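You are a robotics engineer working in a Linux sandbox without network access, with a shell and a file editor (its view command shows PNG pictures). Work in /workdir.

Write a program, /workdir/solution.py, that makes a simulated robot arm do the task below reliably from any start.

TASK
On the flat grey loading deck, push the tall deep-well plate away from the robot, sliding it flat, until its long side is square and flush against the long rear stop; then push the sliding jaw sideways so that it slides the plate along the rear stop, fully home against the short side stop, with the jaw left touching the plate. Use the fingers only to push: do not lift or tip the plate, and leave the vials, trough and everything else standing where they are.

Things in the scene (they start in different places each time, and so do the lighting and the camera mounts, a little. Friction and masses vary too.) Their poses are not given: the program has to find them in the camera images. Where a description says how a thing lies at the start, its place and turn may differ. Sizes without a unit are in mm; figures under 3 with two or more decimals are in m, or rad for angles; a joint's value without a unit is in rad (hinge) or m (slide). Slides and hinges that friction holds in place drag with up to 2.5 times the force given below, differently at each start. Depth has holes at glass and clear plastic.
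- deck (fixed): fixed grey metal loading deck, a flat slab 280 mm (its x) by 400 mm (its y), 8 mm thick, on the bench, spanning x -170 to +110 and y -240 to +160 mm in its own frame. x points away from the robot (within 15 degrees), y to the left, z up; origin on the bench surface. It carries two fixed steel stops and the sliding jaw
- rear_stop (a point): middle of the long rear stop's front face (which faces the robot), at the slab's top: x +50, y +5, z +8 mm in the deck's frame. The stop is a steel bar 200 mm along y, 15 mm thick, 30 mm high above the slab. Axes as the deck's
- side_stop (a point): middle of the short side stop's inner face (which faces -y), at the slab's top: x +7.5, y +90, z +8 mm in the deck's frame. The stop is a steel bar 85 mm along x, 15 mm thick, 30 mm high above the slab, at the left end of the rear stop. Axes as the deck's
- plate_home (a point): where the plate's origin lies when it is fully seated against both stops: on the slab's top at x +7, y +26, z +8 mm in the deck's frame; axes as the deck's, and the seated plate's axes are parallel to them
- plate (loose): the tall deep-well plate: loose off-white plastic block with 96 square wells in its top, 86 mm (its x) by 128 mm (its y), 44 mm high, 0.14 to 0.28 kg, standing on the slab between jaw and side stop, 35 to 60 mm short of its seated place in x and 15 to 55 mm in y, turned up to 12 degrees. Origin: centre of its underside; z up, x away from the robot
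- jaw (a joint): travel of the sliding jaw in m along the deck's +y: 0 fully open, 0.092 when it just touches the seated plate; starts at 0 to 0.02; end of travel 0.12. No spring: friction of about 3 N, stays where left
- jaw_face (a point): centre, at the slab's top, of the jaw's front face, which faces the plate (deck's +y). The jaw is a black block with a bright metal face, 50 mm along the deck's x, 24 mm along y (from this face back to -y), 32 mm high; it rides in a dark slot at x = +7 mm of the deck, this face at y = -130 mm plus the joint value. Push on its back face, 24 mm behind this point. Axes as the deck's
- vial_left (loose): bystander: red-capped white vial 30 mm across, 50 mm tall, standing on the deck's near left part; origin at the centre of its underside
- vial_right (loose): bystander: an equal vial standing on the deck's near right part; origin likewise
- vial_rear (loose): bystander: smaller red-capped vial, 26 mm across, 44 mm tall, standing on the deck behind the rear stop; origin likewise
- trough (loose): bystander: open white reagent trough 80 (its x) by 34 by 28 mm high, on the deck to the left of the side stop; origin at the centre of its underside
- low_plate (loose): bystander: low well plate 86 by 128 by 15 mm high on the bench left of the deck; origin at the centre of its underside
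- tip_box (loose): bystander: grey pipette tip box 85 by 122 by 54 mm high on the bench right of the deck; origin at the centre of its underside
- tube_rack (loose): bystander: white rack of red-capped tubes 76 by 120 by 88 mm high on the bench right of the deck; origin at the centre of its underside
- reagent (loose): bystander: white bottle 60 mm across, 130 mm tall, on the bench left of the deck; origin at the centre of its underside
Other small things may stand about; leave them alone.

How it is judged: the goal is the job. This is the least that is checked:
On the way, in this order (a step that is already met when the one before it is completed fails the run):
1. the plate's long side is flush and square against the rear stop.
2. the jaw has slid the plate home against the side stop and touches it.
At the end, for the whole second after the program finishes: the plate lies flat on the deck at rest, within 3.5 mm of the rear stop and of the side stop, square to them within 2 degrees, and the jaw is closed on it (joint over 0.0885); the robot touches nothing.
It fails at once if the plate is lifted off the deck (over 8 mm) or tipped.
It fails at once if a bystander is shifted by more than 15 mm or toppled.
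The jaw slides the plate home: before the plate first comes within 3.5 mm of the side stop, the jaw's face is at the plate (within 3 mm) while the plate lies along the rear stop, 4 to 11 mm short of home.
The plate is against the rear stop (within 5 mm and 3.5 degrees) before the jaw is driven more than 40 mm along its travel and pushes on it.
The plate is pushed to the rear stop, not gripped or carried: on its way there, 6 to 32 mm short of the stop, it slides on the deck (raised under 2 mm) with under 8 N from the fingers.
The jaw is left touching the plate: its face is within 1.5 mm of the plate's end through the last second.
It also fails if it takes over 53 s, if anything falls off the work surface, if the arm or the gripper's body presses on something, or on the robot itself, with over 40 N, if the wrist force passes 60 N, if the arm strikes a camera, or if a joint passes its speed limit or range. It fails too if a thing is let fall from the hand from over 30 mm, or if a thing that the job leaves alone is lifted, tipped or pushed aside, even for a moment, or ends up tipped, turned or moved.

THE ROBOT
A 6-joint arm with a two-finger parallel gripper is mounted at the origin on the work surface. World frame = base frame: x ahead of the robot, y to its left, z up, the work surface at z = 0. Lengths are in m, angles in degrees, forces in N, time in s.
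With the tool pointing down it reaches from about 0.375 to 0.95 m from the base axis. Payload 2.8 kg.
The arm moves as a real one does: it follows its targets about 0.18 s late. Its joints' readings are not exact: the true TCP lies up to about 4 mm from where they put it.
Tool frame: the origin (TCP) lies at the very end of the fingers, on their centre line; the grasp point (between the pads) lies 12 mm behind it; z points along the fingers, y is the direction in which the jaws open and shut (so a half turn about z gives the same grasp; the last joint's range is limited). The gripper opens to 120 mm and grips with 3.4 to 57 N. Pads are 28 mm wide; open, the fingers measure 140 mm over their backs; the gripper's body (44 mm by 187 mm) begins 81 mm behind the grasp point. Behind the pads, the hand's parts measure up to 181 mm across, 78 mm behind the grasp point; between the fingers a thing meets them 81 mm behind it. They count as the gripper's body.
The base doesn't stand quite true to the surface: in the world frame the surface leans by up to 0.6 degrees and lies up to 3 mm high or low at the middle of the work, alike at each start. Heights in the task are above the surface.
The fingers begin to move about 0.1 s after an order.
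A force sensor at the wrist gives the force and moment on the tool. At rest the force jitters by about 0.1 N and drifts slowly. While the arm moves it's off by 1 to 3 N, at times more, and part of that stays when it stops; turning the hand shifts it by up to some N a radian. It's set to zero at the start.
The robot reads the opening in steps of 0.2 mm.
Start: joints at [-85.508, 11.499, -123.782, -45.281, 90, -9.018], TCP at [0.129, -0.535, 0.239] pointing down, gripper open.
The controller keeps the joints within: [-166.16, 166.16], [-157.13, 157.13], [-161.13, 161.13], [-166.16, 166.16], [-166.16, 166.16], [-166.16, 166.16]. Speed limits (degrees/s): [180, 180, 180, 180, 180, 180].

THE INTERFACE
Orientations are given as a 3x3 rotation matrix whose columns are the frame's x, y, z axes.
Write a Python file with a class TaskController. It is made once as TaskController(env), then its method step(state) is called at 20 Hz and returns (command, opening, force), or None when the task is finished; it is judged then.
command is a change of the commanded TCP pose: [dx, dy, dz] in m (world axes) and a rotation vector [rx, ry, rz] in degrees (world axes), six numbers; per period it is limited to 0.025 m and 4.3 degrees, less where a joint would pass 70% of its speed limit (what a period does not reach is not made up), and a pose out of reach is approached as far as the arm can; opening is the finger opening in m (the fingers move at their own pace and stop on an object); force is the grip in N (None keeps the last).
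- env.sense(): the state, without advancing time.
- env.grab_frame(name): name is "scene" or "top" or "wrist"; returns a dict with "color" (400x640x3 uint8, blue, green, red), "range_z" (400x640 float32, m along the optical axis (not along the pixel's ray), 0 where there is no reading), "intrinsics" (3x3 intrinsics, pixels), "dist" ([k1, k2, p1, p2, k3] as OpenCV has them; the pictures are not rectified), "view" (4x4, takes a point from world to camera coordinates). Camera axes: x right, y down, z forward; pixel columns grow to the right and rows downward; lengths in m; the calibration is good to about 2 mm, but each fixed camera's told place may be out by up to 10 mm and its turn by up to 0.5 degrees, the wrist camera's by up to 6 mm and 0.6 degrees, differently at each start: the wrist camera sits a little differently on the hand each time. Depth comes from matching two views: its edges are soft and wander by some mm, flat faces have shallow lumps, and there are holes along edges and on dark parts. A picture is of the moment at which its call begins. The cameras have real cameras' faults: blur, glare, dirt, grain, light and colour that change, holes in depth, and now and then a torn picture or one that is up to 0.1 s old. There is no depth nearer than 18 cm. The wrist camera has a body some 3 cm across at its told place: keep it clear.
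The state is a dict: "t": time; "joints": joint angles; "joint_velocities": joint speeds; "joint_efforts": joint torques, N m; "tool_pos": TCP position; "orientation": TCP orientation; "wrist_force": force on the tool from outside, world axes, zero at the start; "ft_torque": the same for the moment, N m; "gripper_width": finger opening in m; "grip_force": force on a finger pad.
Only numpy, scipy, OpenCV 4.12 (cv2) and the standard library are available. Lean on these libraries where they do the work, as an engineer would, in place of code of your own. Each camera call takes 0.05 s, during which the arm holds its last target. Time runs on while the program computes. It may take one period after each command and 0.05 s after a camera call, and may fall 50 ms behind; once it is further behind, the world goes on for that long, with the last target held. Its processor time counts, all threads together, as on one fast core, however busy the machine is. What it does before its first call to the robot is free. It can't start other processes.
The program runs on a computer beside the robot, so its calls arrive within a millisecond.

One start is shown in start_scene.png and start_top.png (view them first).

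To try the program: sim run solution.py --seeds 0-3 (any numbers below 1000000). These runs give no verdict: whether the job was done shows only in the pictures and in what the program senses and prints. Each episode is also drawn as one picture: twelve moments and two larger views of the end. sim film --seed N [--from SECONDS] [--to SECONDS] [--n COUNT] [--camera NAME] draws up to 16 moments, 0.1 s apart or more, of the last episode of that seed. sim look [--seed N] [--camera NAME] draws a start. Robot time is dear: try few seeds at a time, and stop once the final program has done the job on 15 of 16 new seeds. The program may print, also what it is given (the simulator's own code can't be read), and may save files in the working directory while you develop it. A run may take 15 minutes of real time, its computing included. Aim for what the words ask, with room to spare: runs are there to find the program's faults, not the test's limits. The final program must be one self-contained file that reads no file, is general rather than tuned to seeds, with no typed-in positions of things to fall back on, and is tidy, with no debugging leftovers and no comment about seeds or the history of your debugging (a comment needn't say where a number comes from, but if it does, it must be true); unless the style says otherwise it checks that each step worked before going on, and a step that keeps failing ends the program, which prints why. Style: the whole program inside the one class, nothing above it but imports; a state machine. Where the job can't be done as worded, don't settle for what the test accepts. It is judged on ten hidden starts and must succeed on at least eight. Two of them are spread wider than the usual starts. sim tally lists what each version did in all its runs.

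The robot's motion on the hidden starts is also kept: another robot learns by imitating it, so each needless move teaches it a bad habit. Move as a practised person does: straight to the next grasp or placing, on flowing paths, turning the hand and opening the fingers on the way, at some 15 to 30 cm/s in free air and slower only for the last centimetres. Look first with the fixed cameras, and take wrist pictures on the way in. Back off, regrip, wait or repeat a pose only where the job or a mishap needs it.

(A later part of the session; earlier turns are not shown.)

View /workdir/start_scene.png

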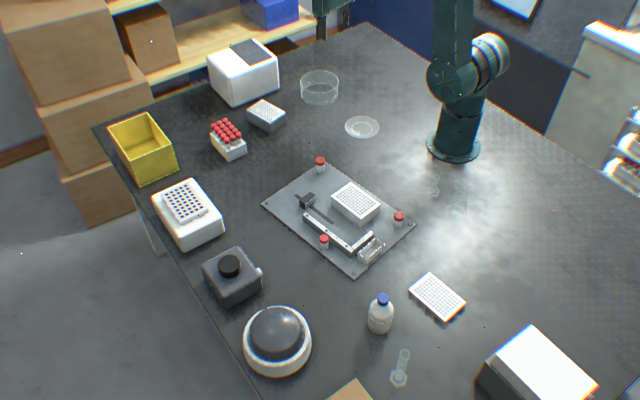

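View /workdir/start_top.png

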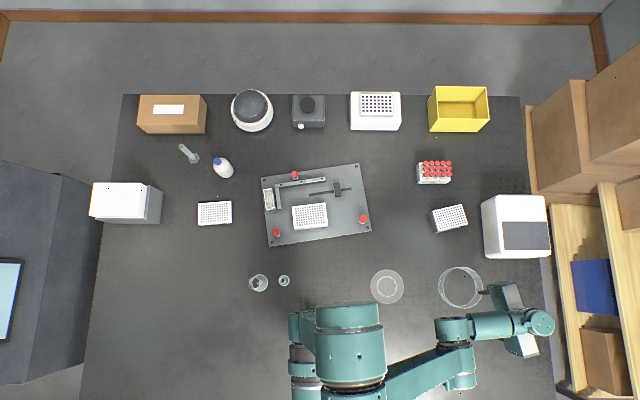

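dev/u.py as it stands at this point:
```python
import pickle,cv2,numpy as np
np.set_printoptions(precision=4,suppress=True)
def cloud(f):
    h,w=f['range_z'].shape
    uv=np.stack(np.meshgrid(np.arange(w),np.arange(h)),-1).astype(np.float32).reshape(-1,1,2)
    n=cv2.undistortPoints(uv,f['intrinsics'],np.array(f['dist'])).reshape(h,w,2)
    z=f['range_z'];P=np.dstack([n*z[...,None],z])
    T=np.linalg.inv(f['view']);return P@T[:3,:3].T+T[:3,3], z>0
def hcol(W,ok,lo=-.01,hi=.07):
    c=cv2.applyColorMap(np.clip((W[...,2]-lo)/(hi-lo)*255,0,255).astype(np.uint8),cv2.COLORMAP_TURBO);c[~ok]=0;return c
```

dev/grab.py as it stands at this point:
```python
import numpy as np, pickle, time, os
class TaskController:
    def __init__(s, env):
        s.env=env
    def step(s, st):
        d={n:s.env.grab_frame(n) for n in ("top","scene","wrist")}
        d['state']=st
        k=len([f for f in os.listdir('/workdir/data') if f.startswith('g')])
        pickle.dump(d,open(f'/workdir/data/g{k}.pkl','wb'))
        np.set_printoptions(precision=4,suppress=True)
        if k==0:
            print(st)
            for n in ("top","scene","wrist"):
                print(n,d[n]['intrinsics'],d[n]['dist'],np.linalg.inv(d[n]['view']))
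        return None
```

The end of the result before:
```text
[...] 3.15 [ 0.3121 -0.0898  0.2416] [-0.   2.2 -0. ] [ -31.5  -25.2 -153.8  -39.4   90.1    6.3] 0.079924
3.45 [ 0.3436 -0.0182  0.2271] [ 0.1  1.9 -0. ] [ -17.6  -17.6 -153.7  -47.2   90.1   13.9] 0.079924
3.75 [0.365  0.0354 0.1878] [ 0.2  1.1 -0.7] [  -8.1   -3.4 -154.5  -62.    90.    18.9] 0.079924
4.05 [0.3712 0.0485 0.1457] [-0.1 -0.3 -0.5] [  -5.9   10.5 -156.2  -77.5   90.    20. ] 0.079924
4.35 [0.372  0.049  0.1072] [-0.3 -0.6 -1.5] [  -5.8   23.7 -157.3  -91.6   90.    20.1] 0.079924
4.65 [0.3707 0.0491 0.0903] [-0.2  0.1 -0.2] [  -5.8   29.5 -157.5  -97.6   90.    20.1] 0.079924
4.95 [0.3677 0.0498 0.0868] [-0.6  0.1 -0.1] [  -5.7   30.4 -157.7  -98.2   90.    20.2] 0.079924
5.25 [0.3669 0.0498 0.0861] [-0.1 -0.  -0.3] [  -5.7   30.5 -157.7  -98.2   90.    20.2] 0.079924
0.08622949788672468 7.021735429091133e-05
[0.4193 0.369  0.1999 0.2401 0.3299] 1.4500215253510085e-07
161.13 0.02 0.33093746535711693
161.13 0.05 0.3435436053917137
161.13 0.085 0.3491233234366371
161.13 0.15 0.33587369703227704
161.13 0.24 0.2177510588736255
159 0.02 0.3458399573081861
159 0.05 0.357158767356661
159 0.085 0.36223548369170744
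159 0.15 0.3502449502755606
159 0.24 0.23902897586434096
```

```bash
cd /workdir; cat > solution.py <<'E'
import cv2
import numpy as np
from scipy.optimize import least_squares
from scipy.spatial.transform import Rotation


class TaskController:
    """Seats the deep-well plate against the rear stop, then closes the jaw on it.

    A state machine: survey -> fly_in -> lower_to_plate -> push_plate -> check_plate
    -> lower_to_jaw -> push_jaw -> check_home -> finish. Each state is a method.

    Things are found by their shapes in depth pictures. The hand's target is a sum of
    smooth, overlapping strokes in (x, y, z, yaw, lean), and both pushes end on force.
    Lengths are in m and angles in rad. A planar pose is (x, y, yaw); a box is
    (centre x, centre y, size x, size y); heights count from the slab's top.
    """

    # The fixture, in the deck's frame.
    SLAB = (-0.030, -0.040, 0.280, 0.400)
    STOPS = ((0.0575, 0.005, 0.015, 0.200), (0.0075, 0.0975, 0.085, 0.015))
    PLATE = (0.0, 0.0, 0.086, 0.128)
    JAW = (0.007, -0.142, 0.050, 0.024)  # fully open
    HOME = (0.007, 0.026)
    SLAB_THICKNESS = 0.008
    JAW_CLOSED = 0.092

    # The hand.
    FINGER_HALF_WIDTH = 0.014
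    FINGER_THICKNESS = 0.010
    SPREAD = 0.080  # opening with which two fingers push the plate's long side
    GRIP = 25.0
    UPRIGHT_REACH = 0.365  # nearer the base than this, the hand leans outwards
    LEAN_ARM = 0.24  # inward reach gained per rad of lean

    # Motion.
    PERIOD = 0.05
    PUSH_HEIGHT = 0.015
    CLEAR_HEIGHT = 0.085  # above the vials, and far enough from the plate for wrist depth
    STANDOFF = 0.018
    AIR_SPEED = 0.28
    DROP_SPEED = 0.16
    PUSH_SPEED = 0.07
    CREEP_SPEED = 0.012
    CREEP_ZONE = 0.009  # the creep begins this far before the stop is expected
    OVERRUN = 0.014  # and may go this far beyond it
    SEAT_FORCE = 6.0  # rise over the sliding force that means "against the stop"
    JAM_FORCE = 22.0

    MAX_TRIES = 3
    MAX_LOOKS = 12
    TIME_LIMIT = 50.0
    CELL = 0.004  # grid of the shape search

    def __init__(self, env):
        self.env = env
        self.state = self.survey
        self.now = None  # the robot's latest readings
        self.clock = 0.0  # time along the strokes
        self.entered = 0.0
        self.base = None  # target with the finished strokes added in
        self.strokes = []
        self.sent = None  # position and orientation commanded so far
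        self.opening = self.SPREAD
        self.scene = None  # deck and plate poses, jaw travel, slab height, obstacles
        self.last_look = None
        self.last_look_time = -1.0
        self.looks = 0
        self.push = None
        self.tries = {"survey": 0, "plate": 0, "jaw": 0}
        self.rays = {}
        self.done = False

    def step(self, state):
        if self.now is not None:
            self.clock += min(state["t"] - self.now["t"], 2 * self.PERIOD)
        self.now = state
        if state["t"] > self.TIME_LIMIT and self.state != self.finish:
            self.give_up("out of time")
        self.state()
        if self.done:
            return None
        return self.command(), self.opening, self.GRIP

    def enter(self, state):
        self.state, self.entered = state, self.clock
        self.looks, self.last_look = 0, None

    # ------------------------------------------------------------------ states

    def survey(self):
        """Find the deck, plate and jaw with a fixed camera and set off for the plate."""
        if self.base is None:
            self.base = self.hand_pose()
            self.sent = (self.now["tool_pos"].copy(), self.now["orientation"].copy())
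        camera = ("top", "scene")[self.tries["survey"] % 2]
        self.tries["survey"] += 1
        self.scene = self.observe(camera)
        if self.scene is None:
            if self.tries["survey"] >= 2 * self.MAX_TRIES:
                self.give_up("the fixed cameras do not show the deck, plate and jaw")
            return
        self.scene["level"] = self.SLAB_THICKNESS  # the wrist camera measures it later
        self.head_for_plate()

    def fly_in(self):
        """Correct the aim from wrist pictures while coming down behind the plate."""
        if not self.guard():
            return
        offset = self.hand_pose() - self.goal()
        if np.hypot(*offset[:2]) > 0.045 or offset[2] > 0.12:
            return
        if not self.look(confirm=True):
            return
        start = self.plate_start()
        if start is None:
            return
        self.stroke_to(start, self.DROP_SPEED, 0.45, axes=(0, 1, 3, 4))
        self.enter(self.lower_to_plate)

    def lower_to_plate(self):
        if self.lower():
            self.start_plate_push()
            self.enter(self.push_plate)

    def push_plate(self):
        if self.push_ended():
            self.lift_off(self.push["direction"])
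            self.enter(self.check_plate)

    def check_plate(self):
        """On the way up and over to the jaw, see that the plate lies along the rear stop."""
        if not self.guard():
            return
        if self.height() > 0.030 and self.opening > 0 and self.push["seated"]:
            self.opening = 0.0
            self.stroke_to(self.jaw_start(), self.AIR_SPEED, 0.55, axes=(0, 1, 3, 4))
        if self.height() < self.CLEAR_HEIGHT - 0.012 or not self.look(accept=self.along_rear_stop):
            return
        if self.along_rear_stop(self.scene):
            self.head_for_jaw()
        else:
            self.retry("plate", "the plate is not flush against the rear stop")

    def lower_to_jaw(self):
        if self.lower():
            deck = self.scene["deck"]
            direction = self.turn(deck[2])[:, 1]
            travel = self.STANDOFF + self.JAW_CLOSED - self.scene["jaw"]
            self.start_push(direction, travel)
            self.enter(self.push_jaw)

    def push_jaw(self):
        if self.push_ended():
            self.lift_off(self.push["direction"])
            self.stroke(np.r_[self.turn(self.scene["deck"][2]) @ (-0.05, 0), 0, 0, 0], 0.8, 0.4, 0.3)
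            self.enter(self.check_home)

    def check_home(self):
        """While withdrawing, see that the plate is home and the jaw closed on it."""
        if not self.guard():
            return
        if self.height() < self.CLEAR_HEIGHT - 0.005 or not self.look(accept=self.clamped):
            return
        if self.clamped(self.scene):
            print("Done: the plate is home against both stops with the jaw closed on it.")
            self.enter(self.finish)
        elif self.along_rear_stop(self.scene):
            self.retry("jaw", "the jaw has not brought the plate home")
        else:
            self.retry("plate", "the plate has come away from the rear stop")

    def finish(self):
        self.done = not self.strokes

    def retry(self, part, reason):
        self.tries[part] += 1
        if self.tries[part] >= self.MAX_TRIES:
            self.give_up(reason)
            return
        print(f"Trying again: {reason}.")
        if part == "plate":
            self.head_for_plate()
        else:
            self.head_for_jaw()

    def give_up(self, reason):
        """Say why, lift the fingers clear if they are low, and end."""
        print(f"Stopped: {reason}.")
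        self.halt()
        if self.scene is not None and self.height() < self.CLEAR_HEIGHT:
            self.stroke(np.array([0, 0, self.CLEAR_HEIGHT - self.height(), 0, 0]), 0.9, 0.4)
        self.enter(self.finish)

    # ------------------------------------------------------------------ checks

    def along_rear_stop(self, scene):
        x, _, yaw = self.relative(scene["plate"], scene["deck"])
        return abs(x - self.HOME[0]) < 0.003 and abs(yaw) < np.radians(1.8)

    def clamped(self, scene):
        y = self.relative(scene["plate"], scene["deck"])[1]
        return (self.push["seated"] and self.along_rear_stop(scene)
                and abs(y - self.HOME[1]) < 0.003 and abs(scene["jaw"] - self.JAW_CLOSED) < 0.004)

    def guard(self):
        """Stop if the hand meets something where it should be in free air."""
        if self.clock - self.entered > 0.5 and np.linalg.norm(self.now["wrist_force"]) > self.JAM_FORCE:
            self.give_up("the hand met something in free air")
            return False
        return True

    def look(self, confirm=False, accept=None):
        """Take a wrist picture; True once self.scene holds a view that can be acted on.

        A picture can be torn or late, so it counts alone only if it shows what
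        `accept` expects; otherwise it must agree with the picture before it.
        """
        if self.clock - self.last_look_time < 2.5 * self.PERIOD:
            return False
        self.last_look_time = self.clock
        self.looks += 1
        seen, before = self.observe("wrist", self.scene), self.last_look
        if seen is not None:
            self.last_look = seen
            if accept is not None and accept(seen):
                self.scene.update(plate=self.compose(self.scene["deck"], self.relative(seen["plate"], seen["deck"])),
                                  jaw=seen["jaw"])
                return True
            if before is not None and self.agree(seen, before):
                self.scene = seen
                return True
        if self.looks >= self.MAX_LOOKS:
            self.give_up("the wrist camera gives no steady view of the deck, plate and jaw")
        return False

    @staticmethod
    def agree(a, b):
        limits = (0.003, 0.003, np.radians(1.0))
        return (np.all(np.abs(a["deck"] - b["deck"]) < limits) and np.all(np.abs(a["plate"] - b["plate"]) < limits)
                and abs(a["level"] - b["level"]) < 0.003 and abs(a["jaw"] - b["jaw"]) < 0.003)

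    # ------------------------------------------------------------------ planning

    def hover(self, pose):
        """Hand pose at clear height over a planar pose, leaning if it is near the base."""
        lean = max(0.0, self.UPRIGHT_REACH - np.hypot(*pose[:2])) / self.LEAN_ARM
        return np.array([pose[0], pose[1], self.scene["level"] + self.CLEAR_HEIGHT, pose[2], lean])

    def plate_start(self):
        back = self.PLATE[2] / 2 + self.FINGER_HALF_WIDTH + self.STANDOFF
        return self.hover(self.compose(self.scene["plate"], (-back, 0, 0)))

    def jaw_start(self):
        y = self.JAW[1] + self.scene["jaw"] - self.JAW[3] / 2 - self.FINGER_THICKNESS - self.STANDOFF
        return self.hover(self.compose(self.scene["deck"], (self.JAW[0], y, 0)))

    def head_for_plate(self):
        self.opening = self.SPREAD
        start = self.plate_start()
        duration = self.stroke_to(start, self.AIR_SPEED, 0.7, axes=(0, 1, 3, 4))
        self.stroke_to(start, self.DROP_SPEED, 0.45, axes=(2,), delay=max(0.0, duration - 0.85))
        self.enter(self.fly_in)

    def head_for_jaw(self):
        self.opening = 0.0
        self.stroke_to(self.jaw_start(), self.AIR_SPEED, 0.4, axes=(0, 1, 3, 4))
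        self.enter(self.lower_to_jaw)

    def lower(self):
        """Bring the fingers down once they are over their place; True as they arrive."""
        if not self.guard():
            return False
        goal, target = self.goal(), self.target(self.clock)
        low = self.scene["level"] + self.PUSH_HEIGHT
        if abs(goal[2] - low) > 1e-6:
            if np.hypot(*(goal - target)[:2]) < 0.02 and target[2] < goal[2] + 0.045:
                self.stroke_to(np.full(5, low), self.DROP_SPEED, 0.45, axes=(2,))
            return False
        return target[2] < low + 0.010

    def start_plate_push(self):
        """Push the plate to the rear stop, steering it square and between jaw and side stop."""
        deck, goal = self.scene["deck"], self.goal()
        x, y, _ = self.relative(self.scene["plate"], deck)
        hand = self.relative(goal[[0, 1, 3]], deck)
        lane = np.clip(y, self.HOME[1] - self.JAW_CLOSED + self.scene["jaw"] + 0.025, self.HOME[1] - 0.028)
        travel = self.HOME[0] - self.PLATE[2] / 2 - self.FINGER_HALF_WIDTH - hand[0]
        axes = self.turn(deck[2])
        duration = self.start_push(axes[:, 0], travel)
        steer = np.r_[axes[:, 1] * (lane - hand[1]), 0, 0, 0]
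        self.stroke(steer, duration, 0.4)
        wait = 0.2 + 0.5 * self.STANDOFF / self.PUSH_SPEED
        self.stroke(np.array([0, 0, 0, -hand[2], -goal[4]]), max(duration - wait, 0.6), 0.3, wait)

    def start_push(self, direction, travel):
        """Push along `direction` to a stop expected after `travel`, creeping at the end."""
        ramp = 0.4
        along = np.r_[direction, 0, 0, 0]
        end = self.goal()[:2] @ direction + travel
        brisk = max(travel - self.CREEP_ZONE, 0.0)
        duration = max(brisk / self.PUSH_SPEED, ramp) + ramp
        creep = travel + self.OVERRUN - brisk + self.CREEP_SPEED * ramp / 2
        self.stroke(along * (brisk - self.CREEP_SPEED * ramp / 2), duration, ramp)
        self.stroke(along * creep, creep / self.CREEP_SPEED + ramp, ramp, duration - ramp)
        self.push = {"direction": direction, "end": end, "drag": [], "seated": False}
        return duration

    def push_ended(self):
        """True once the push has met firm resistance or used up its travel."""
        push = self.push
        short = push["end"] - self.now["tool_pos"][:2] @ push["direction"]
        resistance = -self.now["wrist_force"][:2] @ push["direction"]
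        near = short < self.OVERRUN
        if not near or not push["drag"]:
            push["drag"].append(resistance)
        push["seated"] = near and resistance > np.median(push["drag"][-10:]) + self.SEAT_FORCE
        return push["seated"] or np.linalg.norm(self.now["wrist_force"]) > self.JAM_FORCE or not self.strokes

    def lift_off(self, direction):
        """Ease off the pushed face, then rise without brushing it."""
        self.halt()
        self.stroke(np.r_[-0.008 * direction, 0, 0, 0], 0.3, 0.15)
        self.stroke(np.array([0, 0, self.CLEAR_HEIGHT + 0.005 - self.height(), 0, 0]), 0.8, 0.35, 0.1)

    # ------------------------------------------------------------------ motion

    def hand_pose(self):
        axes = self.now["orientation"]
        yaw = np.arctan2(axes[0, 1], -axes[1, 1])
        return np.r_[self.now["tool_pos"], yaw, np.arcsin(-axes[2, 0])]

    def height(self):
        return self.now["tool_pos"][2] - self.scene["level"]

    def stroke(self, change, duration, ramp, delay=0.0):
        self.strokes.append((self.clock + delay, duration, ramp, change))

    def stroke_to(self, pose, speed, ramp, axes, delay=0.0):
        """Add the stroke that makes the chosen coordinates end at `pose`; returns its duration."""
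        change = np.zeros(5)
        change[list(axes)] = (pose - self.goal())[list(axes)]
        cruise = max(np.linalg.norm(change[:3]) / speed, abs(change[3]) / np.radians(50), ramp * 0.7)
        self.stroke(change, cruise + ramp, min(ramp, cruise), delay)
        return cruise + ramp

    def halt(self):
        """Drop all strokes and hold the hand where it really is."""
        self.base = self.target(self.clock)
        self.base[:2] = self.now["tool_pos"][:2]
        self.strokes = []

    def goal(self):
        return self.base + sum(stroke[3] for stroke in self.strokes)

    def target(self, time):
        def ramped(t, ramp):
            u = max(t, 0.0) / ramp
            return ramp * (u ** 3 - u ** 4 / 2 if u < 1 else u - 0.5)

        pose = self.base.copy()
        for begin, duration, ramp, change in self.strokes:
            t, cruise = min(time - begin, duration), duration - ramp
            pose += change * (ramped(t, ramp) - ramped(t - cruise, ramp)) / cruise
        return pose

    def command(self):
        """The change that takes the commanded pose to the target, within a period's limits."""
        running = []
        for stroke in self.strokes:
            if stroke[0] + stroke[1] <= self.clock:
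                self.base = self.base + stroke[3]
            else:
                running.append(stroke)
        self.strokes = running
        pose = self.target(self.clock + self.PERIOD)
        position, axes = self.sent
        wanted = Rotation.from_euler("xyz", (np.pi, pose[4], pose[3])).as_matrix()
        shift = pose[:3] - position
        spin = Rotation.from_matrix(wanted @ axes.T).as_rotvec()
        share = 1 / max(1.0, np.linalg.norm(shift) / 0.024, np.linalg.norm(spin) / np.radians(4.2))
        self.sent = (position + share * shift, Rotation.from_rotvec(share * spin).as_matrix() @ axes)
        return np.r_[share * shift, np.degrees(share * spin)]

    # ------------------------------------------------------------------ plane geometry

    @staticmethod
    def turn(yaw):
        return np.array([[np.cos(yaw), -np.sin(yaw)], [np.sin(yaw), np.cos(yaw)]])

    def compose(self, frame, pose):
        return np.r_[frame[:2] + self.turn(frame[2]) @ pose[:2], frame[2] + pose[2]]

    def relative(self, pose, frame):
        return np.r_[self.local(pose[:2], frame), pose[2] - frame[2]]

    def local(self, points, frame):
        return (points - frame[:2]) @ self.turn(frame[2])

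    @staticmethod
    def outside(points, *boxes):
        """How far points lie outside the nearest box (negative inside)."""
        return np.min([np.maximum(np.abs(points[..., 0] - x) - length / 2, np.abs(points[..., 1] - y) - width / 2)
                       for x, y, length, width in boxes], axis=0)

    # ------------------------------------------------------------------ perception

    def observe(self, camera, prior=None):
        """Measure the scene in one depth picture, or return None if it is not there.

        Without a prior the whole reach is searched on a grid; with one, only the
        deck's neighbourhood, and the poses are then fitted to the outlines.
        """
        xy, z, valid = self.world_points(camera)
        if prior is None:
            corner, size, stride = np.array([0.24, -0.5]), (200, 250), 1
        else:
            corner, size, stride = prior["deck"][:2] - (0.26, 0.30), (110, 140), 3
        sample = (slice(None, None, stride),) * 2
        cells = np.floor((xy[sample] - corner) / self.CELL).astype(int)
        used = valid[sample] & (cells[..., 0] >= 0) & (cells[..., 0] < size[0])
        used &= (cells[..., 1] >= 0) & (cells[..., 1] < size[1])
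        points, cells = xy[sample][used], cells[used]
        plane = self.slab_plane(points[::3], z[sample][used][::3], prior)
        if plane is None:
            return None
        height = z - xy @ plane[:2].astype(np.float32) - np.float32(plane[2])
        heights = height[sample][used]
        index = cells[:, 0] * size[1] + cells[:, 1]

        def spread(weights):
            total = np.bincount(index, weights, size[0] * size[1]).reshape(size)
            return cv2.GaussianBlur(total.astype(np.float32), (0, 0), 0.6)

        count = spread(None) + 0.05

        def evidence(low, high):
            """Map of +1 where the surface lies in the band, -1 where not, 0 where unseen."""
            return spread(np.where((heights > low) & (heights < high), 1.0, -1.0)) / count

        bars, slab, top = evidence(0.018, 0.038), evidence(-0.004, 0.060), evidence(0.036, 0.056)
        yaws = np.radians(np.arange(-27, 28, 3)) if prior is None else [prior["deck"][2]]
        deck, deck_score = self.search([(bars, self.STOPS), (slab, [self.SLAB])], corner, yaws, 0.31)
        yaws = deck[2] + np.radians(np.arange(-45, 46, 3))
        plate, plate_score = self.search([(top, [self.PLATE])], corner, yaws, 0.095, near=deck)
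        if deck_score < 0.3 or plate_score < 0.4:
            return None

        if prior is not None:
            rims = self.outline(xy, valid & (height > 0.024), valid & (height < 0.015))
            edge = self.outline(xy, valid & (height > -0.004), valid & (height < -0.004), height < 0.002)
            deck = self.fit_outlines(deck, [(rims, self.STOPS), (edge, [self.SLAB])])
            lid = self.outline(xy, valid & (height > 0.038), valid & (height < 0.036))
            plate = self.fit_outlines(plate, [(lid, [self.PLATE])])
            if deck is None or plate is None:
                return None
        on_deck = self.local(points, deck)
        jaw = self.find_jaw(on_deck, heights)
        if jaw is None:
            return None
        level = plane @ np.r_[self.compose(deck, (-0.04, -0.04, 0))[:2], 1]
        return {"deck": deck, "plate": plate, "jaw": jaw, "level": level, "scores": (deck_score, plate_score)}

    def world_points(self, camera):
        frame = self.env.grab_frame(camera)
        depth = frame["range_z"]
        if camera not in self.rays:
            rows, columns = depth.shape
            grid = np.dstack(np.meshgrid(np.arange(1.5, columns, 4), np.arange(1.5, rows, 4)))
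            rays = cv2.undistortPoints(grid.reshape(-1, 1, 2), frame["intrinsics"], np.array(frame["dist"]))
            rays = cv2.resize(rays.reshape(grid.shape), (columns, rows))
            self.rays[camera] = np.dstack([rays, np.ones(depth.shape)]).astype(np.float32)
        points = cv2.transform(self.rays[camera] * depth[..., None], np.linalg.inv(frame["view"])[:3])
        return np.ascontiguousarray(points[..., :2]), points[..., 2], depth > 0

    def slab_plane(self, points, z, prior):
        """Plane (dz/dx, dz/dy, z0) of the slab's top, fitted to the bench and, if known, the slab."""
        z = z + self.SLAB_THICKNESS
        keep = np.abs(z) < 0.05
        if prior is not None:
            margin = self.outside(self.local(points, prior["deck"]), self.SLAB)
            z = z - self.SLAB_THICKNESS * (margin < 0)
            keep &= np.abs(margin) > 0.02
        if keep.sum() < 200:
            return None
        terms, z = np.c_[points[keep], np.ones(keep.sum())], z[keep]
        plane = np.array([0, 0, np.percentile(z, 35)])
        for band in (0.012, 0.008, 0.005, 0.004):
            close = np.abs(z - terms @ plane) < band
            plane = np.linalg.lstsq(terms[close], z[close], rcond=None)[0]
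        return plane

    def search(self, layers, corner, yaws, radius, near=None):
        """Best pose, and its score from 0 to 1, of boxes that stand out in their evidence maps."""
        half = int(radius / self.CELL)
        steps = np.arange(-half, half + 1, dtype=np.float32) * self.CELL
        grid = np.dstack(np.meshgrid(steps, steps, indexing="ij"))
        kernels = []
        for _, boxes in layers:
            distance = self.outside(grid, *boxes)
            inner = np.clip(0.5 - distance / self.CELL, 0, 1) * (distance > -0.02)
            rim = np.clip(distance / self.CELL - 0.25, 0, 1) * (distance < 0.015)
            kernels.append((inner / inner.sum() - rim / rim.sum()).astype(np.float32) / (2 * len(layers)))
        maps = [layer[0] for layer in layers]
        if near is not None:
            first = np.maximum(((near[:2] - (0.22, 0.18) - corner) / self.CELL).astype(int), 0)
            maps = [m[first[0]:first[0] + 85, first[1]:first[1] + 85] for m in maps]
            corner = corner + first * self.CELL
        best, best_score = None, -np.inf
        for yaw in yaws:
            spin = cv2.getRotationMatrix2D((half, half), np.degrees(yaw), 1)
            score = sum(cv2.filter2D(m, -1, cv2.warpAffine(k, spin, k.shape), borderType=cv2.BORDER_CONSTANT)
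                        for m, k in zip(maps, kernels))
            cell = np.unravel_index(score.argmax(), score.shape)
            if score[cell] > best_score:
                best, best_score = np.r_[corner + (np.array(cell) + 0.5) * self.CELL, yaw], score[cell]
        return best, best_score

    @staticmethod
    def outline(xy, raised, lower, allowed=True):
        """Points on the border of a raised region, where lower ground is in sight nearby."""
        square = np.ones((3, 3), np.uint8)
        filled = cv2.morphologyEx(raised.astype(np.uint8), cv2.MORPH_CLOSE, square)
        border = raised & (cv2.erode(filled, cv2.getStructuringElement(cv2.MORPH_CROSS, (3, 3))) == 0)
        return xy[border & allowed & (cv2.dilate(lower.astype(np.uint8), square, iterations=12) > 0)]

    def fit_outlines(self, pose, layers):
        """Refine a pose so that its boxes' edges pass through the outline points, or None."""
        for scale in (0.003, 0.001):
            close = [(points[np.abs(self.outside(self.local(points, pose), *boxes)) < 4 * scale], boxes)
                     for points, boxes in layers]
            if sum(len(points) for points, _ in close) < 150:
                return None

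            def misfit(p):
                return np.concatenate([self.outside(self.local(points, p[:3]), *boxes) - p[3]
                                       for points, boxes in close])

            pose = least_squares(misfit, np.r_[pose, 0], loss="cauchy", f_scale=scale,
                                 x_scale=(1, 1, 10, 1), xtol=1e-4, max_nfev=10).x[:3]
        return pose

    def find_jaw(self, on_deck, heights):
        """The jaw's travel, from where its top begins along the slot, or None."""
        lane = np.abs(on_deck[:, 0] - self.JAW[0]) < 0.02
        y, heights = on_deck[lane, 1] - self.JAW[1], heights[lane]
        tops = np.sort(y[(heights > 0.022) & (heights < 0.038) & (y > -0.025) & (y < 0.135)])
        if len(tops) < 15:
            return None
        length = self.JAW[3]
        counts = np.searchsorted(tops, tops + length) - np.arange(len(tops))
        first = tops[counts.argmax()]
        tops = tops[(tops > first - 0.006) & (tops < first + length + 0.006)]
        return float(np.mean(np.percentile(tops, (5, 95))))
E
cat > dev/off.py <<'E'
import sys;sys.path.insert(0,'/workdir')
from u import *
import time
from solution import TaskController as TC
cv2.setNumThreads(1)
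class Env:
    def grab_frame(s,n): return s.f
def show(c,s):
    if s is None: return 'None'
    r=c.relative(s['plate'],s['deck'])
    return 'deck %.1f %.1f %.2f  rel %.1f %.1f %.2f jaw %.1f lev %.1f'%(*s['deck'][:2]*1e3,np.degrees(s['deck'][2]),r[0]*1e3-7,r[1]*1e3-26,np.degrees(r[2]),s['jaw']*1e3,s['level']*1e3)+str(np.round(s.get('scores',0),2))
if __name__=='__main__':
  for k in (498,526,570,646):
    d=pickle.load(open(f'data/a{k}.pkl','rb'));e=Env();c=TC(e)
    for n in('scene','top'):
        e.f=d[n];t=time.process_time();p=c.observe(n);print(n,show(c,p),'%.3f'%(time.process_time()-t))
    for a,f in d['fr']:
        e.f=f;t=time.process_time();s=c.observe('wrist',p);print('  ',a['tool_pos'].round(3),show(c,s),'%.3f'%(time.process_time()-t))
E
OMP_NUM_THREADS=1 python3 dev/off.py
```

```text
scene deck 498.0 38.0 3.00  rel -71.5 -34.6 -27.00 jaw 20.7 lev 10.9[0.58 0.63] 0.674
top deck 494.0 34.0 3.00  rel -67.8 -38.8 -27.00 jaw 15.8 lev 15.6[0.58 0.74] 0.583
   [ 0.303 -0.116  0.242] deck 492.3 46.2 2.73  rel -69.7 -40.3 -26.46 jaw 13.0 lev 11.1[0.54 0.77] 0.176
   [ 0.316 -0.08   0.241] deck 492.2 45.8 2.81  rel -69.7 -39.7 -26.67 jaw 14.1 lev 10.6[0.55 0.77] 0.151
   [ 0.331 -0.043  0.234] deck 492.3 45.6 2.79  rel -69.7 -39.7 -26.58 jaw 14.2 lev 10.1[0.57 0.77] 0.152
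   [ 0.347 -0.007  0.222] deck 492.3 45.2 2.75  rel -69.7 -39.5 -26.82 jaw 15.0 lev 9.7[0.58 0.78] 0.151
   [0.359 0.022 0.202] deck 492.3 44.5 2.77  rel -69.2 -38.8 -26.57 jaw 16.1 lev 9.5[0.58 0.79] 0.152
   [0.366 0.04  0.181] deck 492.3 44.0 2.73  rel -69.4 -38.7 -26.41 jaw 16.7 lev 9.3[0.56 0.78] 0.153
   [0.37  0.047 0.16 ] deck 492.3 43.8 2.73  rel -69.1 -38.5 -26.47 jaw 16.8 lev 9.3[0.52 0.77] 0.151
   [0.371 0.049 0.139] deck 492.4 43.6 2.77  rel -69.2 -38.6 -26.41 jaw 16.6 lev 9.4[0.49 0.77] 0.154
   [0.372 0.049 0.119] deck 492.4 43.3 2.75  rel -69.2 -38.6 -26.36 jaw 17.1 lev 9.4[0.45 0.77] 0.152
   [0.372 0.049 0.103] deck 492.5 43.2 2.74  rel -69.3 -38.8 -26.48 jaw 22.5 lev 9.5[0.42 0.76] 0.151
   [0.372 0.049 0.094] None 0.152
   [0.37  0.049 0.089] None 0.153
   [0.368 0.05  0.087] None 0.149
   [0.367 0.05  0.087] None 0.151
   [0.367 0.05  0.086] None 0.160
   [0.367 0.05  0.086] None 0.162
scene deck 506.0 46.0 -15.00  rel -82.0 -8.8 -12.00 jaw 12.2 lev 17.5[0.6  0.71] 0.592
top deck 526.0 42.0 -15.00  rel -82.0 -8.8 -15.00 jaw 12.2 lev 15.1[0.57 0.75] 0.563
   [ 0.319 -0.061  0.239] deck 512.2 49.3 -13.26  rel -80.1 -12.0 -14.14 jaw 10.1 lev 10.8[0.56 0.74] 0.159
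   [ 0.334 -0.027  0.239] deck 512.2 48.8 -13.24  rel -79.9 -11.5 -14.49 jaw 10.2 lev 10.1[0.57 0.75] 0.154
   [0.349 0.009 0.234] deck 512.0 48.1 -13.27  rel -79.6 -11.3 -14.24 jaw 11.7 lev 9.6[0.58 0.73] 0.153
   [0.364 0.046 0.223] deck 512.3 47.5 -13.26  rel -79.7 -11.1 -14.39 jaw 11.8 lev 9.1[0.58 0.77] 0.155
   [0.377 0.078 0.206] deck 512.3 46.8 -13.31  rel -79.6 -10.4 -14.34 jaw 12.3 lev 8.6[0.54 0.79] 0.152
   [0.386 0.1   0.185] deck 512.5 46.1 -13.27  rel -79.8 -10.3 -14.35 jaw 12.7 lev 8.4[0.49 0.79] 0.149
   [0.393 0.111 0.166] deck 512.5 45.8 -13.29  rel -79.7 -10.1 -14.25 jaw 13.1 lev 8.2[0.46 0.79] 0.150
   [0.397 0.114 0.146] deck 512.5 45.5 -13.27  rel -79.7 -10.1 -14.43 jaw 13.0 lev 8.2[0.41 0.77] 0.154
   [0.397 0.114 0.126] deck 512.6 45.1 -13.20  rel -79.9 -10.1 -14.37 jaw 13.8 lev 8.3[0.37 0.77] 0.151
   [0.398 0.115 0.108] deck 512.7 44.8 -13.27  rel -80.2 -10.1 -14.13 jaw 15.0 lev 8.3[0.32 0.77] 0.151
   [0.398 0.115 0.096] None 0.137
   [0.396 0.114 0.09 ] None 0.138
   [0.395 0.114 0.088] None 0.137
   [0.394 0.114 0.087] None 0.137
   [0.394 0.114 0.086] None 0.138
   [0.393 0.115 0.086] None 0.139
scene deck 554.0 -18.0 -12.00  rel -66.5 -34.6 0.00 jaw 10.1 lev -3.8[0.6  0.73] 0.573
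top deck 570.0 -26.0 -12.00  rel -71.3 -31.5 0.00 jaw 4.6 lev 17.7[0.57 0.69] 0.564
   [ 0.343 -0.166  0.242] deck 553.1 -24.0 -11.55  rel -68.3 -35.1 -2.87 jaw 4.1 lev 6.3[0.62 0.75] 0.150
   [ 0.357 -0.13   0.238] deck 553.2 -24.4 -11.48  rel -68.2 -35.1 -3.17 jaw 4.5 lev 6.4[0.61 0.76] 0.145
   [ 0.377 -0.097  0.234] deck 553.1 -24.9 -11.57  rel -68.0 -35.1 -3.06 jaw 6.4 lev 6.3[0.62 0.77] 0.149
   [ 0.397 -0.062  0.221] deck 553.1 -25.5 -11.65  rel -68.0 -34.7 -2.83 jaw 7.1 lev 6.4[0.62 0.8 ] 0.165
   [ 0.414 -0.033  0.203] deck 553.3 -26.1 -11.59  rel -68.2 -33.5 -2.91 jaw 7.6 lev 6.4[0.62 0.81] 0.162
   [ 0.425 -0.014  0.183] deck 553.2 -26.3 -11.59  rel -68.2 -33.8 -2.82 jaw 7.9 lev 6.5[0.61 0.8 ] 0.152
   [ 0.434 -0.007  0.165] deck 553.2 -26.5 -11.51  rel -68.1 -33.7 -2.84 jaw 7.5 lev 6.5[0.61 0.8 ] 0.153
   [ 0.436 -0.004  0.144] deck 553.3 -26.6 -11.37  rel -68.2 -33.6 -3.24 jaw 7.7 lev 6.5[0.52 0.77] 0.155
   [ 0.436 -0.004  0.124] deck 553.2 -26.6 -11.57  rel -68.0 -33.7 -2.79 jaw 7.7 lev 6.5[0.42 0.76] 0.155
   [ 0.437 -0.004  0.106] deck 553.7 -26.6 -11.39  rel -68.6 -33.5 -3.11 jaw 8.0 lev 6.5[0.33 0.75] 0.152
   [ 0.437 -0.004  0.096] deck 554.1 -26.7 -11.61  rel -69.0 -33.8 -3.02 jaw 8.2 lev 6.5[0.33 0.75] 0.155
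   [ 0.435 -0.004  0.089] deck 554.0 -26.6 -11.45  rel -69.0 -33.8 -3.23 jaw 8.0 lev 6.5[0.32 0.74] 0.154
   [ 0.434 -0.004  0.087] deck 553.7 -26.4 -11.58  rel -68.5 -33.8 -2.90 jaw 7.7 lev 6.5[0.34 0.73] 0.153
   [ 0.433 -0.003  0.087] deck 553.7 -26.5 -11.61  rel -68.5 -34.0 -2.99 jaw 8.2 lev 6.5[0.34 0.74] 0.152
   [ 0.433 -0.003  0.086] deck 553.8 -26.6 -11.55  rel -68.9 -33.6 -3.01 jaw 8.2 lev 6.5[0.34 0.74] 0.149
   [ 0.433 -0.003  0.086] deck 554.2 -26.5 -11.54  rel -69.1 -33.8 -2.90 jaw 7.9 lev 6.5[0.34 0.74] 0.152
scene deck 658.0 146.0 12.00  rel -60.6 -47.3 6.00 jaw 10.9 lev 4.4[0.62 0.72] 0.564
top deck 646.0 158.0 12.00  rel -59.8 -43.4 6.00 jaw 11.5 lev 9.5[0.58 0.68] 0.559
   [ 0.425 -0.053  0.24 ] None 0.140
   [ 0.445 -0.022  0.239] None 0.135
   [0.466 0.012 0.235] deck 648.8 148.3 13.38  rel -63.7 -42.7 5.20 jaw 11.4 lev 6.1[0.32 0.71] 0.149
   [0.487 0.046 0.223] deck 648.5 147.3 13.38  rel -63.1 -41.9 5.28 jaw 12.9 lev 5.9[0.37 0.78] 0.147
   [0.505 0.075 0.204] deck 648.7 146.5 13.36  rel -62.9 -41.7 5.16 jaw 12.3 lev 5.8[0.35 0.8 ] 0.149
   [0.517 0.094 0.184] deck 648.5 146.0 13.40  rel -62.5 -41.6 5.15 jaw 12.8 lev 5.8[0.45 0.78] 0.147
   [0.522 0.103 0.163] deck 648.6 145.8 13.44  rel -62.5 -41.7 4.95 jaw 12.9 lev 5.8[0.43 0.79] 0.151
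   [0.527 0.106 0.144] deck 648.7 145.6 13.41  rel -62.8 -41.7 4.99 jaw 12.8 lev 5.8[0.41 0.78] 0.154
   [0.529 0.106 0.125] deck 648.9 145.5 13.39  rel -62.8 -41.8 5.08 jaw 12.7 lev 5.8[0.35 0.77] 0.153
   [0.529 0.106 0.107] deck 649.2 145.4 13.35  rel -63.0 -41.7 5.07 jaw 13.1 lev 5.9[0.32 0.75] 0.152
   [0.528 0.106 0.094] deck 649.1 145.6 13.40  rel -62.9 -41.9 4.99 jaw 12.7 lev 5.9[0.32 0.75] 0.152
   [0.528 0.106 0.088] deck 649.3 145.4 13.36  rel -63.0 -41.8 5.11 jaw 13.3 lev 5.9[0.31 0.74] 0.149
   [0.527 0.106 0.087] deck 649.2 145.6 13.39  rel -62.8 -42.1 5.23 jaw 12.8 lev 5.9[0.31 0.73] 0.148
   [0.527 0.106 0.086] deck 649.1 145.3 13.41  rel -62.9 -41.8 4.97 jaw 13.2 lev 5.9[0.32 0.76] 0.147
   [0.527 0.106 0.086] deck 649.1 145.4 13.36  rel -62.7 -41.9 5.33 jaw 13.0 lev 5.9[0.32 0.75] 0.146
   [0.527 0.106 0.086] deck 649.3 145.5 13.36  rel -63.0 -41.9 5.22 jaw 13.2 lev 5.9[0.31 0.75] 0.145
```

```bash
cd /workdir; cat > dev/prof.py <<'E'
from off import *
import cProfile,pstats
d=pickle.load(open(f'data/a570.pkl','rb'));e=Env();c=TC(e)
for n in (0,1):
  pr=cProfile.Profile();pr.enable()
  for i in range(10):
    if n==0:e.f=d['top'];p=c.observe('top')
    else:e.f=d['fr'][5][1];c.observe('wrist',p)
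  pr.disable();pstats.Stats(pr).sort_stats('tottime').print_stats(12)
E
OMP_NUM_THREADS=1 python3 dev/prof.py | cut -c1-150 | grep -v '^$'
```

```text
         15816 function calls in 5.808 seconds
   Ordered by: internal time
   List reduced from 146 to 12 due to restriction <12>
   ncalls  tottime  percall  cumtime  percall filename:lineno(function)
      690    5.471    0.008    5.471    0.008 {filter2D}
       10    0.105    0.011    5.808    0.581 /workdir/solution.py:408(observe)
      690    0.049    0.000    0.049    0.000 {warpAffine}
       10    0.024    0.002    0.024    0.002 {transform}
       10    0.022    0.002    0.084    0.008 /workdir/solution.py:464(world_points)
      500    0.012    0.000    5.535    0.011 {built-in method builtins.sum}
       20    0.012    0.001    5.571    0.279 /workdir/solution.py:493(search)
      500    0.012    0.000    0.012    0.000 {getRotationMatrix2D}
       10    0.011    0.001    0.011    0.001 {built-in method numpy.ascontiguousarray}
       10    0.011    0.001    0.023    0.002 /workdir/solution.py:476(slab_plane)
      271    0.009    0.000    0.009    0.000 {method 'astype' of 'numpy.ndarray' objects}
         118162 function calls (117904 primitive calls) in 1.593 seconds
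   Ordered by: internal time
   List reduced from 280 to 12 due to restriction <12>
   ncalls  tottime  percall  cumtime  percall filename:lineno(function)
      330    1.311    0.004    1.311    0.004 {filter2D}
       30    0.022    0.001    0.034    0.001 /workdir/solution.py:519(outline)
       10    0.019    0.002    1.593    0.159 /workdir/solution.py:408(observe)
     1630    0.016    0.000    0.027    0.000 /workdir/solution.py:400(outside)
       10    0.013    0.001    0.013    0.001 {built-in method numpy.ascontiguousarray}
     1610    0.013    0.000    0.019    0.000 /workdir/solution.py:397(local)
       10    0.010    0.001    0.035    0.004 /workdir/solution.py:464(world_points)
      330    0.010    0.000    0.010    0.000 {warpAffine}
     3930    0.008    0.000    0.008    0.000 {method 'reduce' of 'numpy.ufunc' objects}
       20    0.007    0.000    1.346    0.067 /workdir/solution.py:493(search)
      320    0.006    0.000    0.006    0.000 {getRotationMatrix2D}
```

```bash
cd /workdir; python3 - <<'E'
s=open('solution.py').read()
def rep(a,b):
    global s
    assert s.count(a)==1,a
    s=s.replace(a,b)
rep("from scipy.spatial.transform","from scipy.signal import fftconvolve\nfrom scipy.spatial.transform")
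rep("""sum(cv2.filter2D(m, -1, cv2.warpAffine(k, spin, k.shape), borderType=cv2.BORDER_CONSTANT)
                        for m, k in zip(maps, kernels))""","""sum(fftconvolve(m, cv2.warpAffine(k, spin, k.shape)[::-1, ::-1], mode="same")
                        for m, k in zip(maps, kernels))""")
rep("deck_score < 0.3 or","deck_score < (0.4 if prior is None else 0.2) or")
rep("if np.hypot(*offset[:2]) > 0.045 or offset[2] > 0.12:","if np.hypot(*offset[:2]) > 0.11:")
rep("""        if not self.look(confirm=True):
            return
        start = self.plate_start()
        if start is None:
            return
        self.stroke_to(start, self.DROP_SPEED, 0.45, axes=(0, 1, 3, 4))
        self.enter(self.lower_to_plate)
""","""        if self.look():
            self.stroke_to(self.plate_start(), self.DROP_SPEED, 0.45, axes=(0, 1, 3, 4))
            self.stroke_to(self.plate_start(), self.DROP_SPEED, 0.45, axes=(2,))
            self.enter(self.lower_to_plate)
""")
rep("confirm=False, ","")
open('solution.py','w').write(s)
E
cat > dev/mk.sh <<'E'
#!/bin/bash
# builds dev/logged.py: the solution plus a recording wrapper
cd /workdir; sed 's/^class TaskController/class Base/' solution.py > dev/logged.py; cat dev/wrap.py >> dev/logged.py
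E
chmod +x dev/mk.sh
cat > dev/wrap.py <<'E'

import pickle, time
class Spy:
    def __init__(s, env): s.env=env; s.frames=[]
    def sense(s): return s.env.sense()
    def grab_frame(s, n):
        f=s.env.grab_frame(n); s.frames.append((n,f)); return f
class TaskController(Base):
    def __init__(s, env):
        super().__init__(Spy(env)); s.log=[]; s.obs=[]; s.prev=None
    def observe(s, cam, prior=None):
        t=time.process_time(); r=super().observe(cam, prior); t=time.process_time()-t
        s.obs.append((s.now['t'],cam,None if prior is None else dict(prior),None if r is None else dict(r)))
        if r is None: print('   %.2f %s None'%(s.now['t'],cam))
        else:
            q=s.relative(r['plate'],r['deck'])
            print('   %.2f %s z%.0f deck %.1f %.1f %.2f | plate %.1f %.1f %.2f jaw %s lev %.1f (%.0fms)'%(s.now['t'],cam,s.now['tool_pos'][2]*1e3,*r['deck'][:2]*1e3,np.degrees(r['deck'][2]),q[0]*1e3-7,q[1]*1e3-26,np.degrees(q[2]),r['jaw'] and round(r['jaw']*1e3,1),r['level']*1e3,t*1e3))
        return r
    def step(s, st):
        out=super().step(st); n=s.state.__name__
        if n!=s.prev:
            x=''
            if n.startswith('check'):
                p=s.push; x='short %.1f drag %.1f F %.1f seated %s h %.1f'%((p['end']-st['tool_pos'][:2]@p['direction'])*1e3,np.median(p['drag'][-10:]),-st['wrist_force'][:2]@p['direction'],p['seated'],s.height()*1e3)
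            print('%.2f %s %s'%(st['t'],n,x)); s.prev=n
        s.log.append((st,n,s.target(s.clock+.05)))
        if out is None:
            name='/workdir/data/r%d_%d.pkl'%tuple(s.obs[0][3]['deck'][:2]*1000); print(name)
            pickle.dump(dict(log=s.log,obs=s.obs,frames=s.env.frames,scene=s.scene),open(name,'wb'))
        return out
E
OMP_NUM_THREADS=1 python3 dev/off.py | awk 'NR%6<3' ; cat > dev/vial.py <<'E'
from off import *
for k in range(6):
    d=pickle.load(open(f'data/g{k}.pkl','rb'));e=Env();c=TC(e);e.f=d['top'];p=c.observe('top')
    W,ok=cloud(e.f);L=c.local(W[...,:2],p['deck']);m=ok&(W[...,2]-p['level']>.03)&(c.outside(L,c.SLAB)<.01)&(c.outside(c.local(W[...,:2],p['plate']),c.PLATE)>.01)&(L[...,0]<-.06)
    print(show(c,p),L[m&(L[...,1]>0)].mean(0),L[m&(L[...,1]<0)].mean(0))
E
python3 dev/vial.py
```

```text
scene deck 498.0 38.0 3.00  rel -71.5 -34.6 -27.00 jaw 20.7 lev 10.9[0.58 0.63] 0.171
top deck 494.0 34.0 3.00  rel -67.8 -38.8 -27.00 jaw 15.8 lev 15.6[0.58 0.74] 0.099
   [ 0.347 -0.007  0.222] deck 492.3 45.2 2.75  rel -69.7 -39.5 -26.82 jaw 15.0 lev 9.7[0.58 0.78] 0.029
   [0.359 0.022 0.202] deck 492.3 44.5 2.77  rel -69.2 -38.8 -26.57 jaw 16.1 lev 9.5[0.58 0.79] 0.028
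   [0.366 0.04  0.181] deck 492.3 44.0 2.73  rel -69.4 -38.7 -26.41 jaw 16.7 lev 9.3[0.56 0.78] 0.029
   [0.372 0.049 0.103] deck 492.5 43.2 2.74  rel -69.3 -38.8 -26.48 jaw 22.5 lev 9.5[0.42 0.76] 0.027
   [0.372 0.049 0.094] None 0.028
   [0.37  0.049 0.089] None 0.028
   [0.367 0.05  0.086] None 0.028
scene deck 506.0 46.0 -15.00  rel -82.0 -8.8 -12.00 jaw 12.2 lev 17.5[0.6  0.71] 0.083
top deck 526.0 42.0 -15.00  rel -82.0 -8.8 -15.00 jaw 12.2 lev 15.1[0.57 0.75] 0.078
   [0.364 0.046 0.223] deck 512.3 47.5 -13.26  rel -79.7 -11.1 -14.39 jaw 11.8 lev 9.1[0.58 0.77] 0.028
   [0.377 0.078 0.206] deck 512.3 46.8 -13.31  rel -79.6 -10.4 -14.34 jaw 12.3 lev 8.6[0.54 0.79] 0.028
   [0.386 0.1   0.185] deck 512.5 46.1 -13.27  rel -79.8 -10.3 -14.35 jaw 12.7 lev 8.4[0.49 0.79] 0.027
   [0.398 0.115 0.108] deck 512.7 44.8 -13.27  rel -80.2 -10.1 -14.13 jaw 15.0 lev 8.3[0.32 0.77] 0.028
   [0.398 0.115 0.096] deck 512.6 44.7 -13.27  rel -80.1 -10.2 -14.19 jaw 22.2 lev 8.3[0.29 0.75] 0.027
   [0.396 0.114 0.09 ] None 0.027
   [0.393 0.115 0.086] None 0.027
scene deck 554.0 -18.0 -12.00  rel -66.5 -34.6 0.00 jaw 10.1 lev -3.8[0.6  0.73] 0.081
top deck 570.0 -26.0 -12.00  rel -71.3 -31.5 0.00 jaw 4.6 lev 17.7[0.57 0.69] 0.077
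   [ 0.397 -0.062  0.221] deck 553.1 -25.5 -11.65  rel -68.0 -34.7 -2.83 jaw 7.1 lev 6.4[0.62 0.8 ] 0.027
   [ 0.414 -0.033  0.203] deck 553.3 -26.1 -11.59  rel -68.2 -33.5 -2.91 jaw 7.6 lev 6.4[0.62 0.81] 0.028
   [ 0.425 -0.014  0.183] deck 553.2 -26.3 -11.59  rel -68.2 -33.8 -2.82 jaw 7.9 lev 6.5[0.61 0.8 ] 0.028
   [ 0.437 -0.004  0.106] deck 553.7 -26.6 -11.39  rel -68.6 -33.5 -3.11 jaw 8.0 lev 6.5[0.33 0.75] 0.027
   [ 0.437 -0.004  0.096] deck 554.1 -26.7 -11.61  rel -69.0 -33.8 -3.02 jaw 8.2 lev 6.5[0.33 0.75] 0.028
   [ 0.435 -0.004  0.089] deck 554.0 -26.6 -11.45  rel -69.0 -33.8 -3.23 jaw 8.0 lev 6.5[0.32 0.74] 0.028
   [ 0.433 -0.003  0.086] deck 554.2 -26.5 -11.54  rel -69.1 -33.8 -2.90 jaw 7.9 lev 6.5[0.34 0.74] 0.029
scene deck 658.0 146.0 12.00  rel -60.6 -47.3 6.00 jaw 10.9 lev 4.4[0.62 0.72] 0.083
top deck 646.0 158.0 12.00  rel -59.8 -43.4 6.00 jaw 11.5 lev 9.5[0.58 0.68] 0.080
   [0.487 0.046 0.223] deck 648.5 147.3 13.38  rel -63.1 -41.9 5.28 jaw 12.9 lev 5.9[0.37 0.78] 0.026
   [0.505 0.075 0.204] deck 648.7 146.5 13.36  rel -62.9 -41.7 5.16 jaw 12.3 lev 5.8[0.35 0.8 ] 0.027
   [0.517 0.094 0.184] deck 648.5 146.0 13.40  rel -62.5 -41.6 5.15 jaw 12.8 lev 5.8[0.45 0.78] 0.027
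   [0.529 0.106 0.107] deck 649.2 145.4 13.35  rel -63.0 -41.7 5.07 jaw 13.1 lev 5.9[0.32 0.75] 0.027
   [0.528 0.106 0.094] deck 649.1 145.6 13.40  rel -62.9 -41.9 4.99 jaw 12.7 lev 5.9[0.32 0.75] 0.028
   [0.528 0.106 0.088] deck 649.3 145.4 13.36  rel -63.0 -41.8 5.11 jaw 13.3 lev 5.9[0.31 0.74] 0.028
   [0.527 0.106 0.086] deck 649.3 145.5 13.36  rel -63.0 -41.9 5.22 jaw 13.2 lev 5.9[0.31 0.75] 0.028
deck 646.0 158.0 12.00  rel -59.8 -43.4 6.00 jaw 11.5 lev 9.5[0.58 0.68] [-0.1473  0.1277] [-0.1109 -0.2021]
deck 526.0 42.0 -15.00  rel -82.0 -8.8 -15.00 jaw 12.2 lev 15.1[0.57 0.75] [-0.111   0.1331] [-0.1434 -0.1825]
deck 570.0 -26.0 -12.00  rel -71.3 -31.5 0.00 jaw 4.6 lev 17.7[0.57 0.69] [-0.1202  0.1319] [-0.1175 -0.1922]
deck 494.0 34.0 3.00  rel -67.8 -38.8 -27.00 jaw 15.8 lev 15.6[0.58 0.74] [-0.1403  0.1291] [-0.1228 -0.178 ]
deck 562.0 114.0 -12.00  rel -75.8 -48.8 -15.00 jaw 14.3 lev 0.5[0.56 0.67] [-0.1257  0.136 ] [-0.1176 -0.1704]
deck 626.0 50.0 -6.00  rel -60.6 -51.7 -3.00 jaw 1.9 lev 4.7[0.56 0.73] [-0.1064  0.1327] [-0.1086 -0.1745]
```

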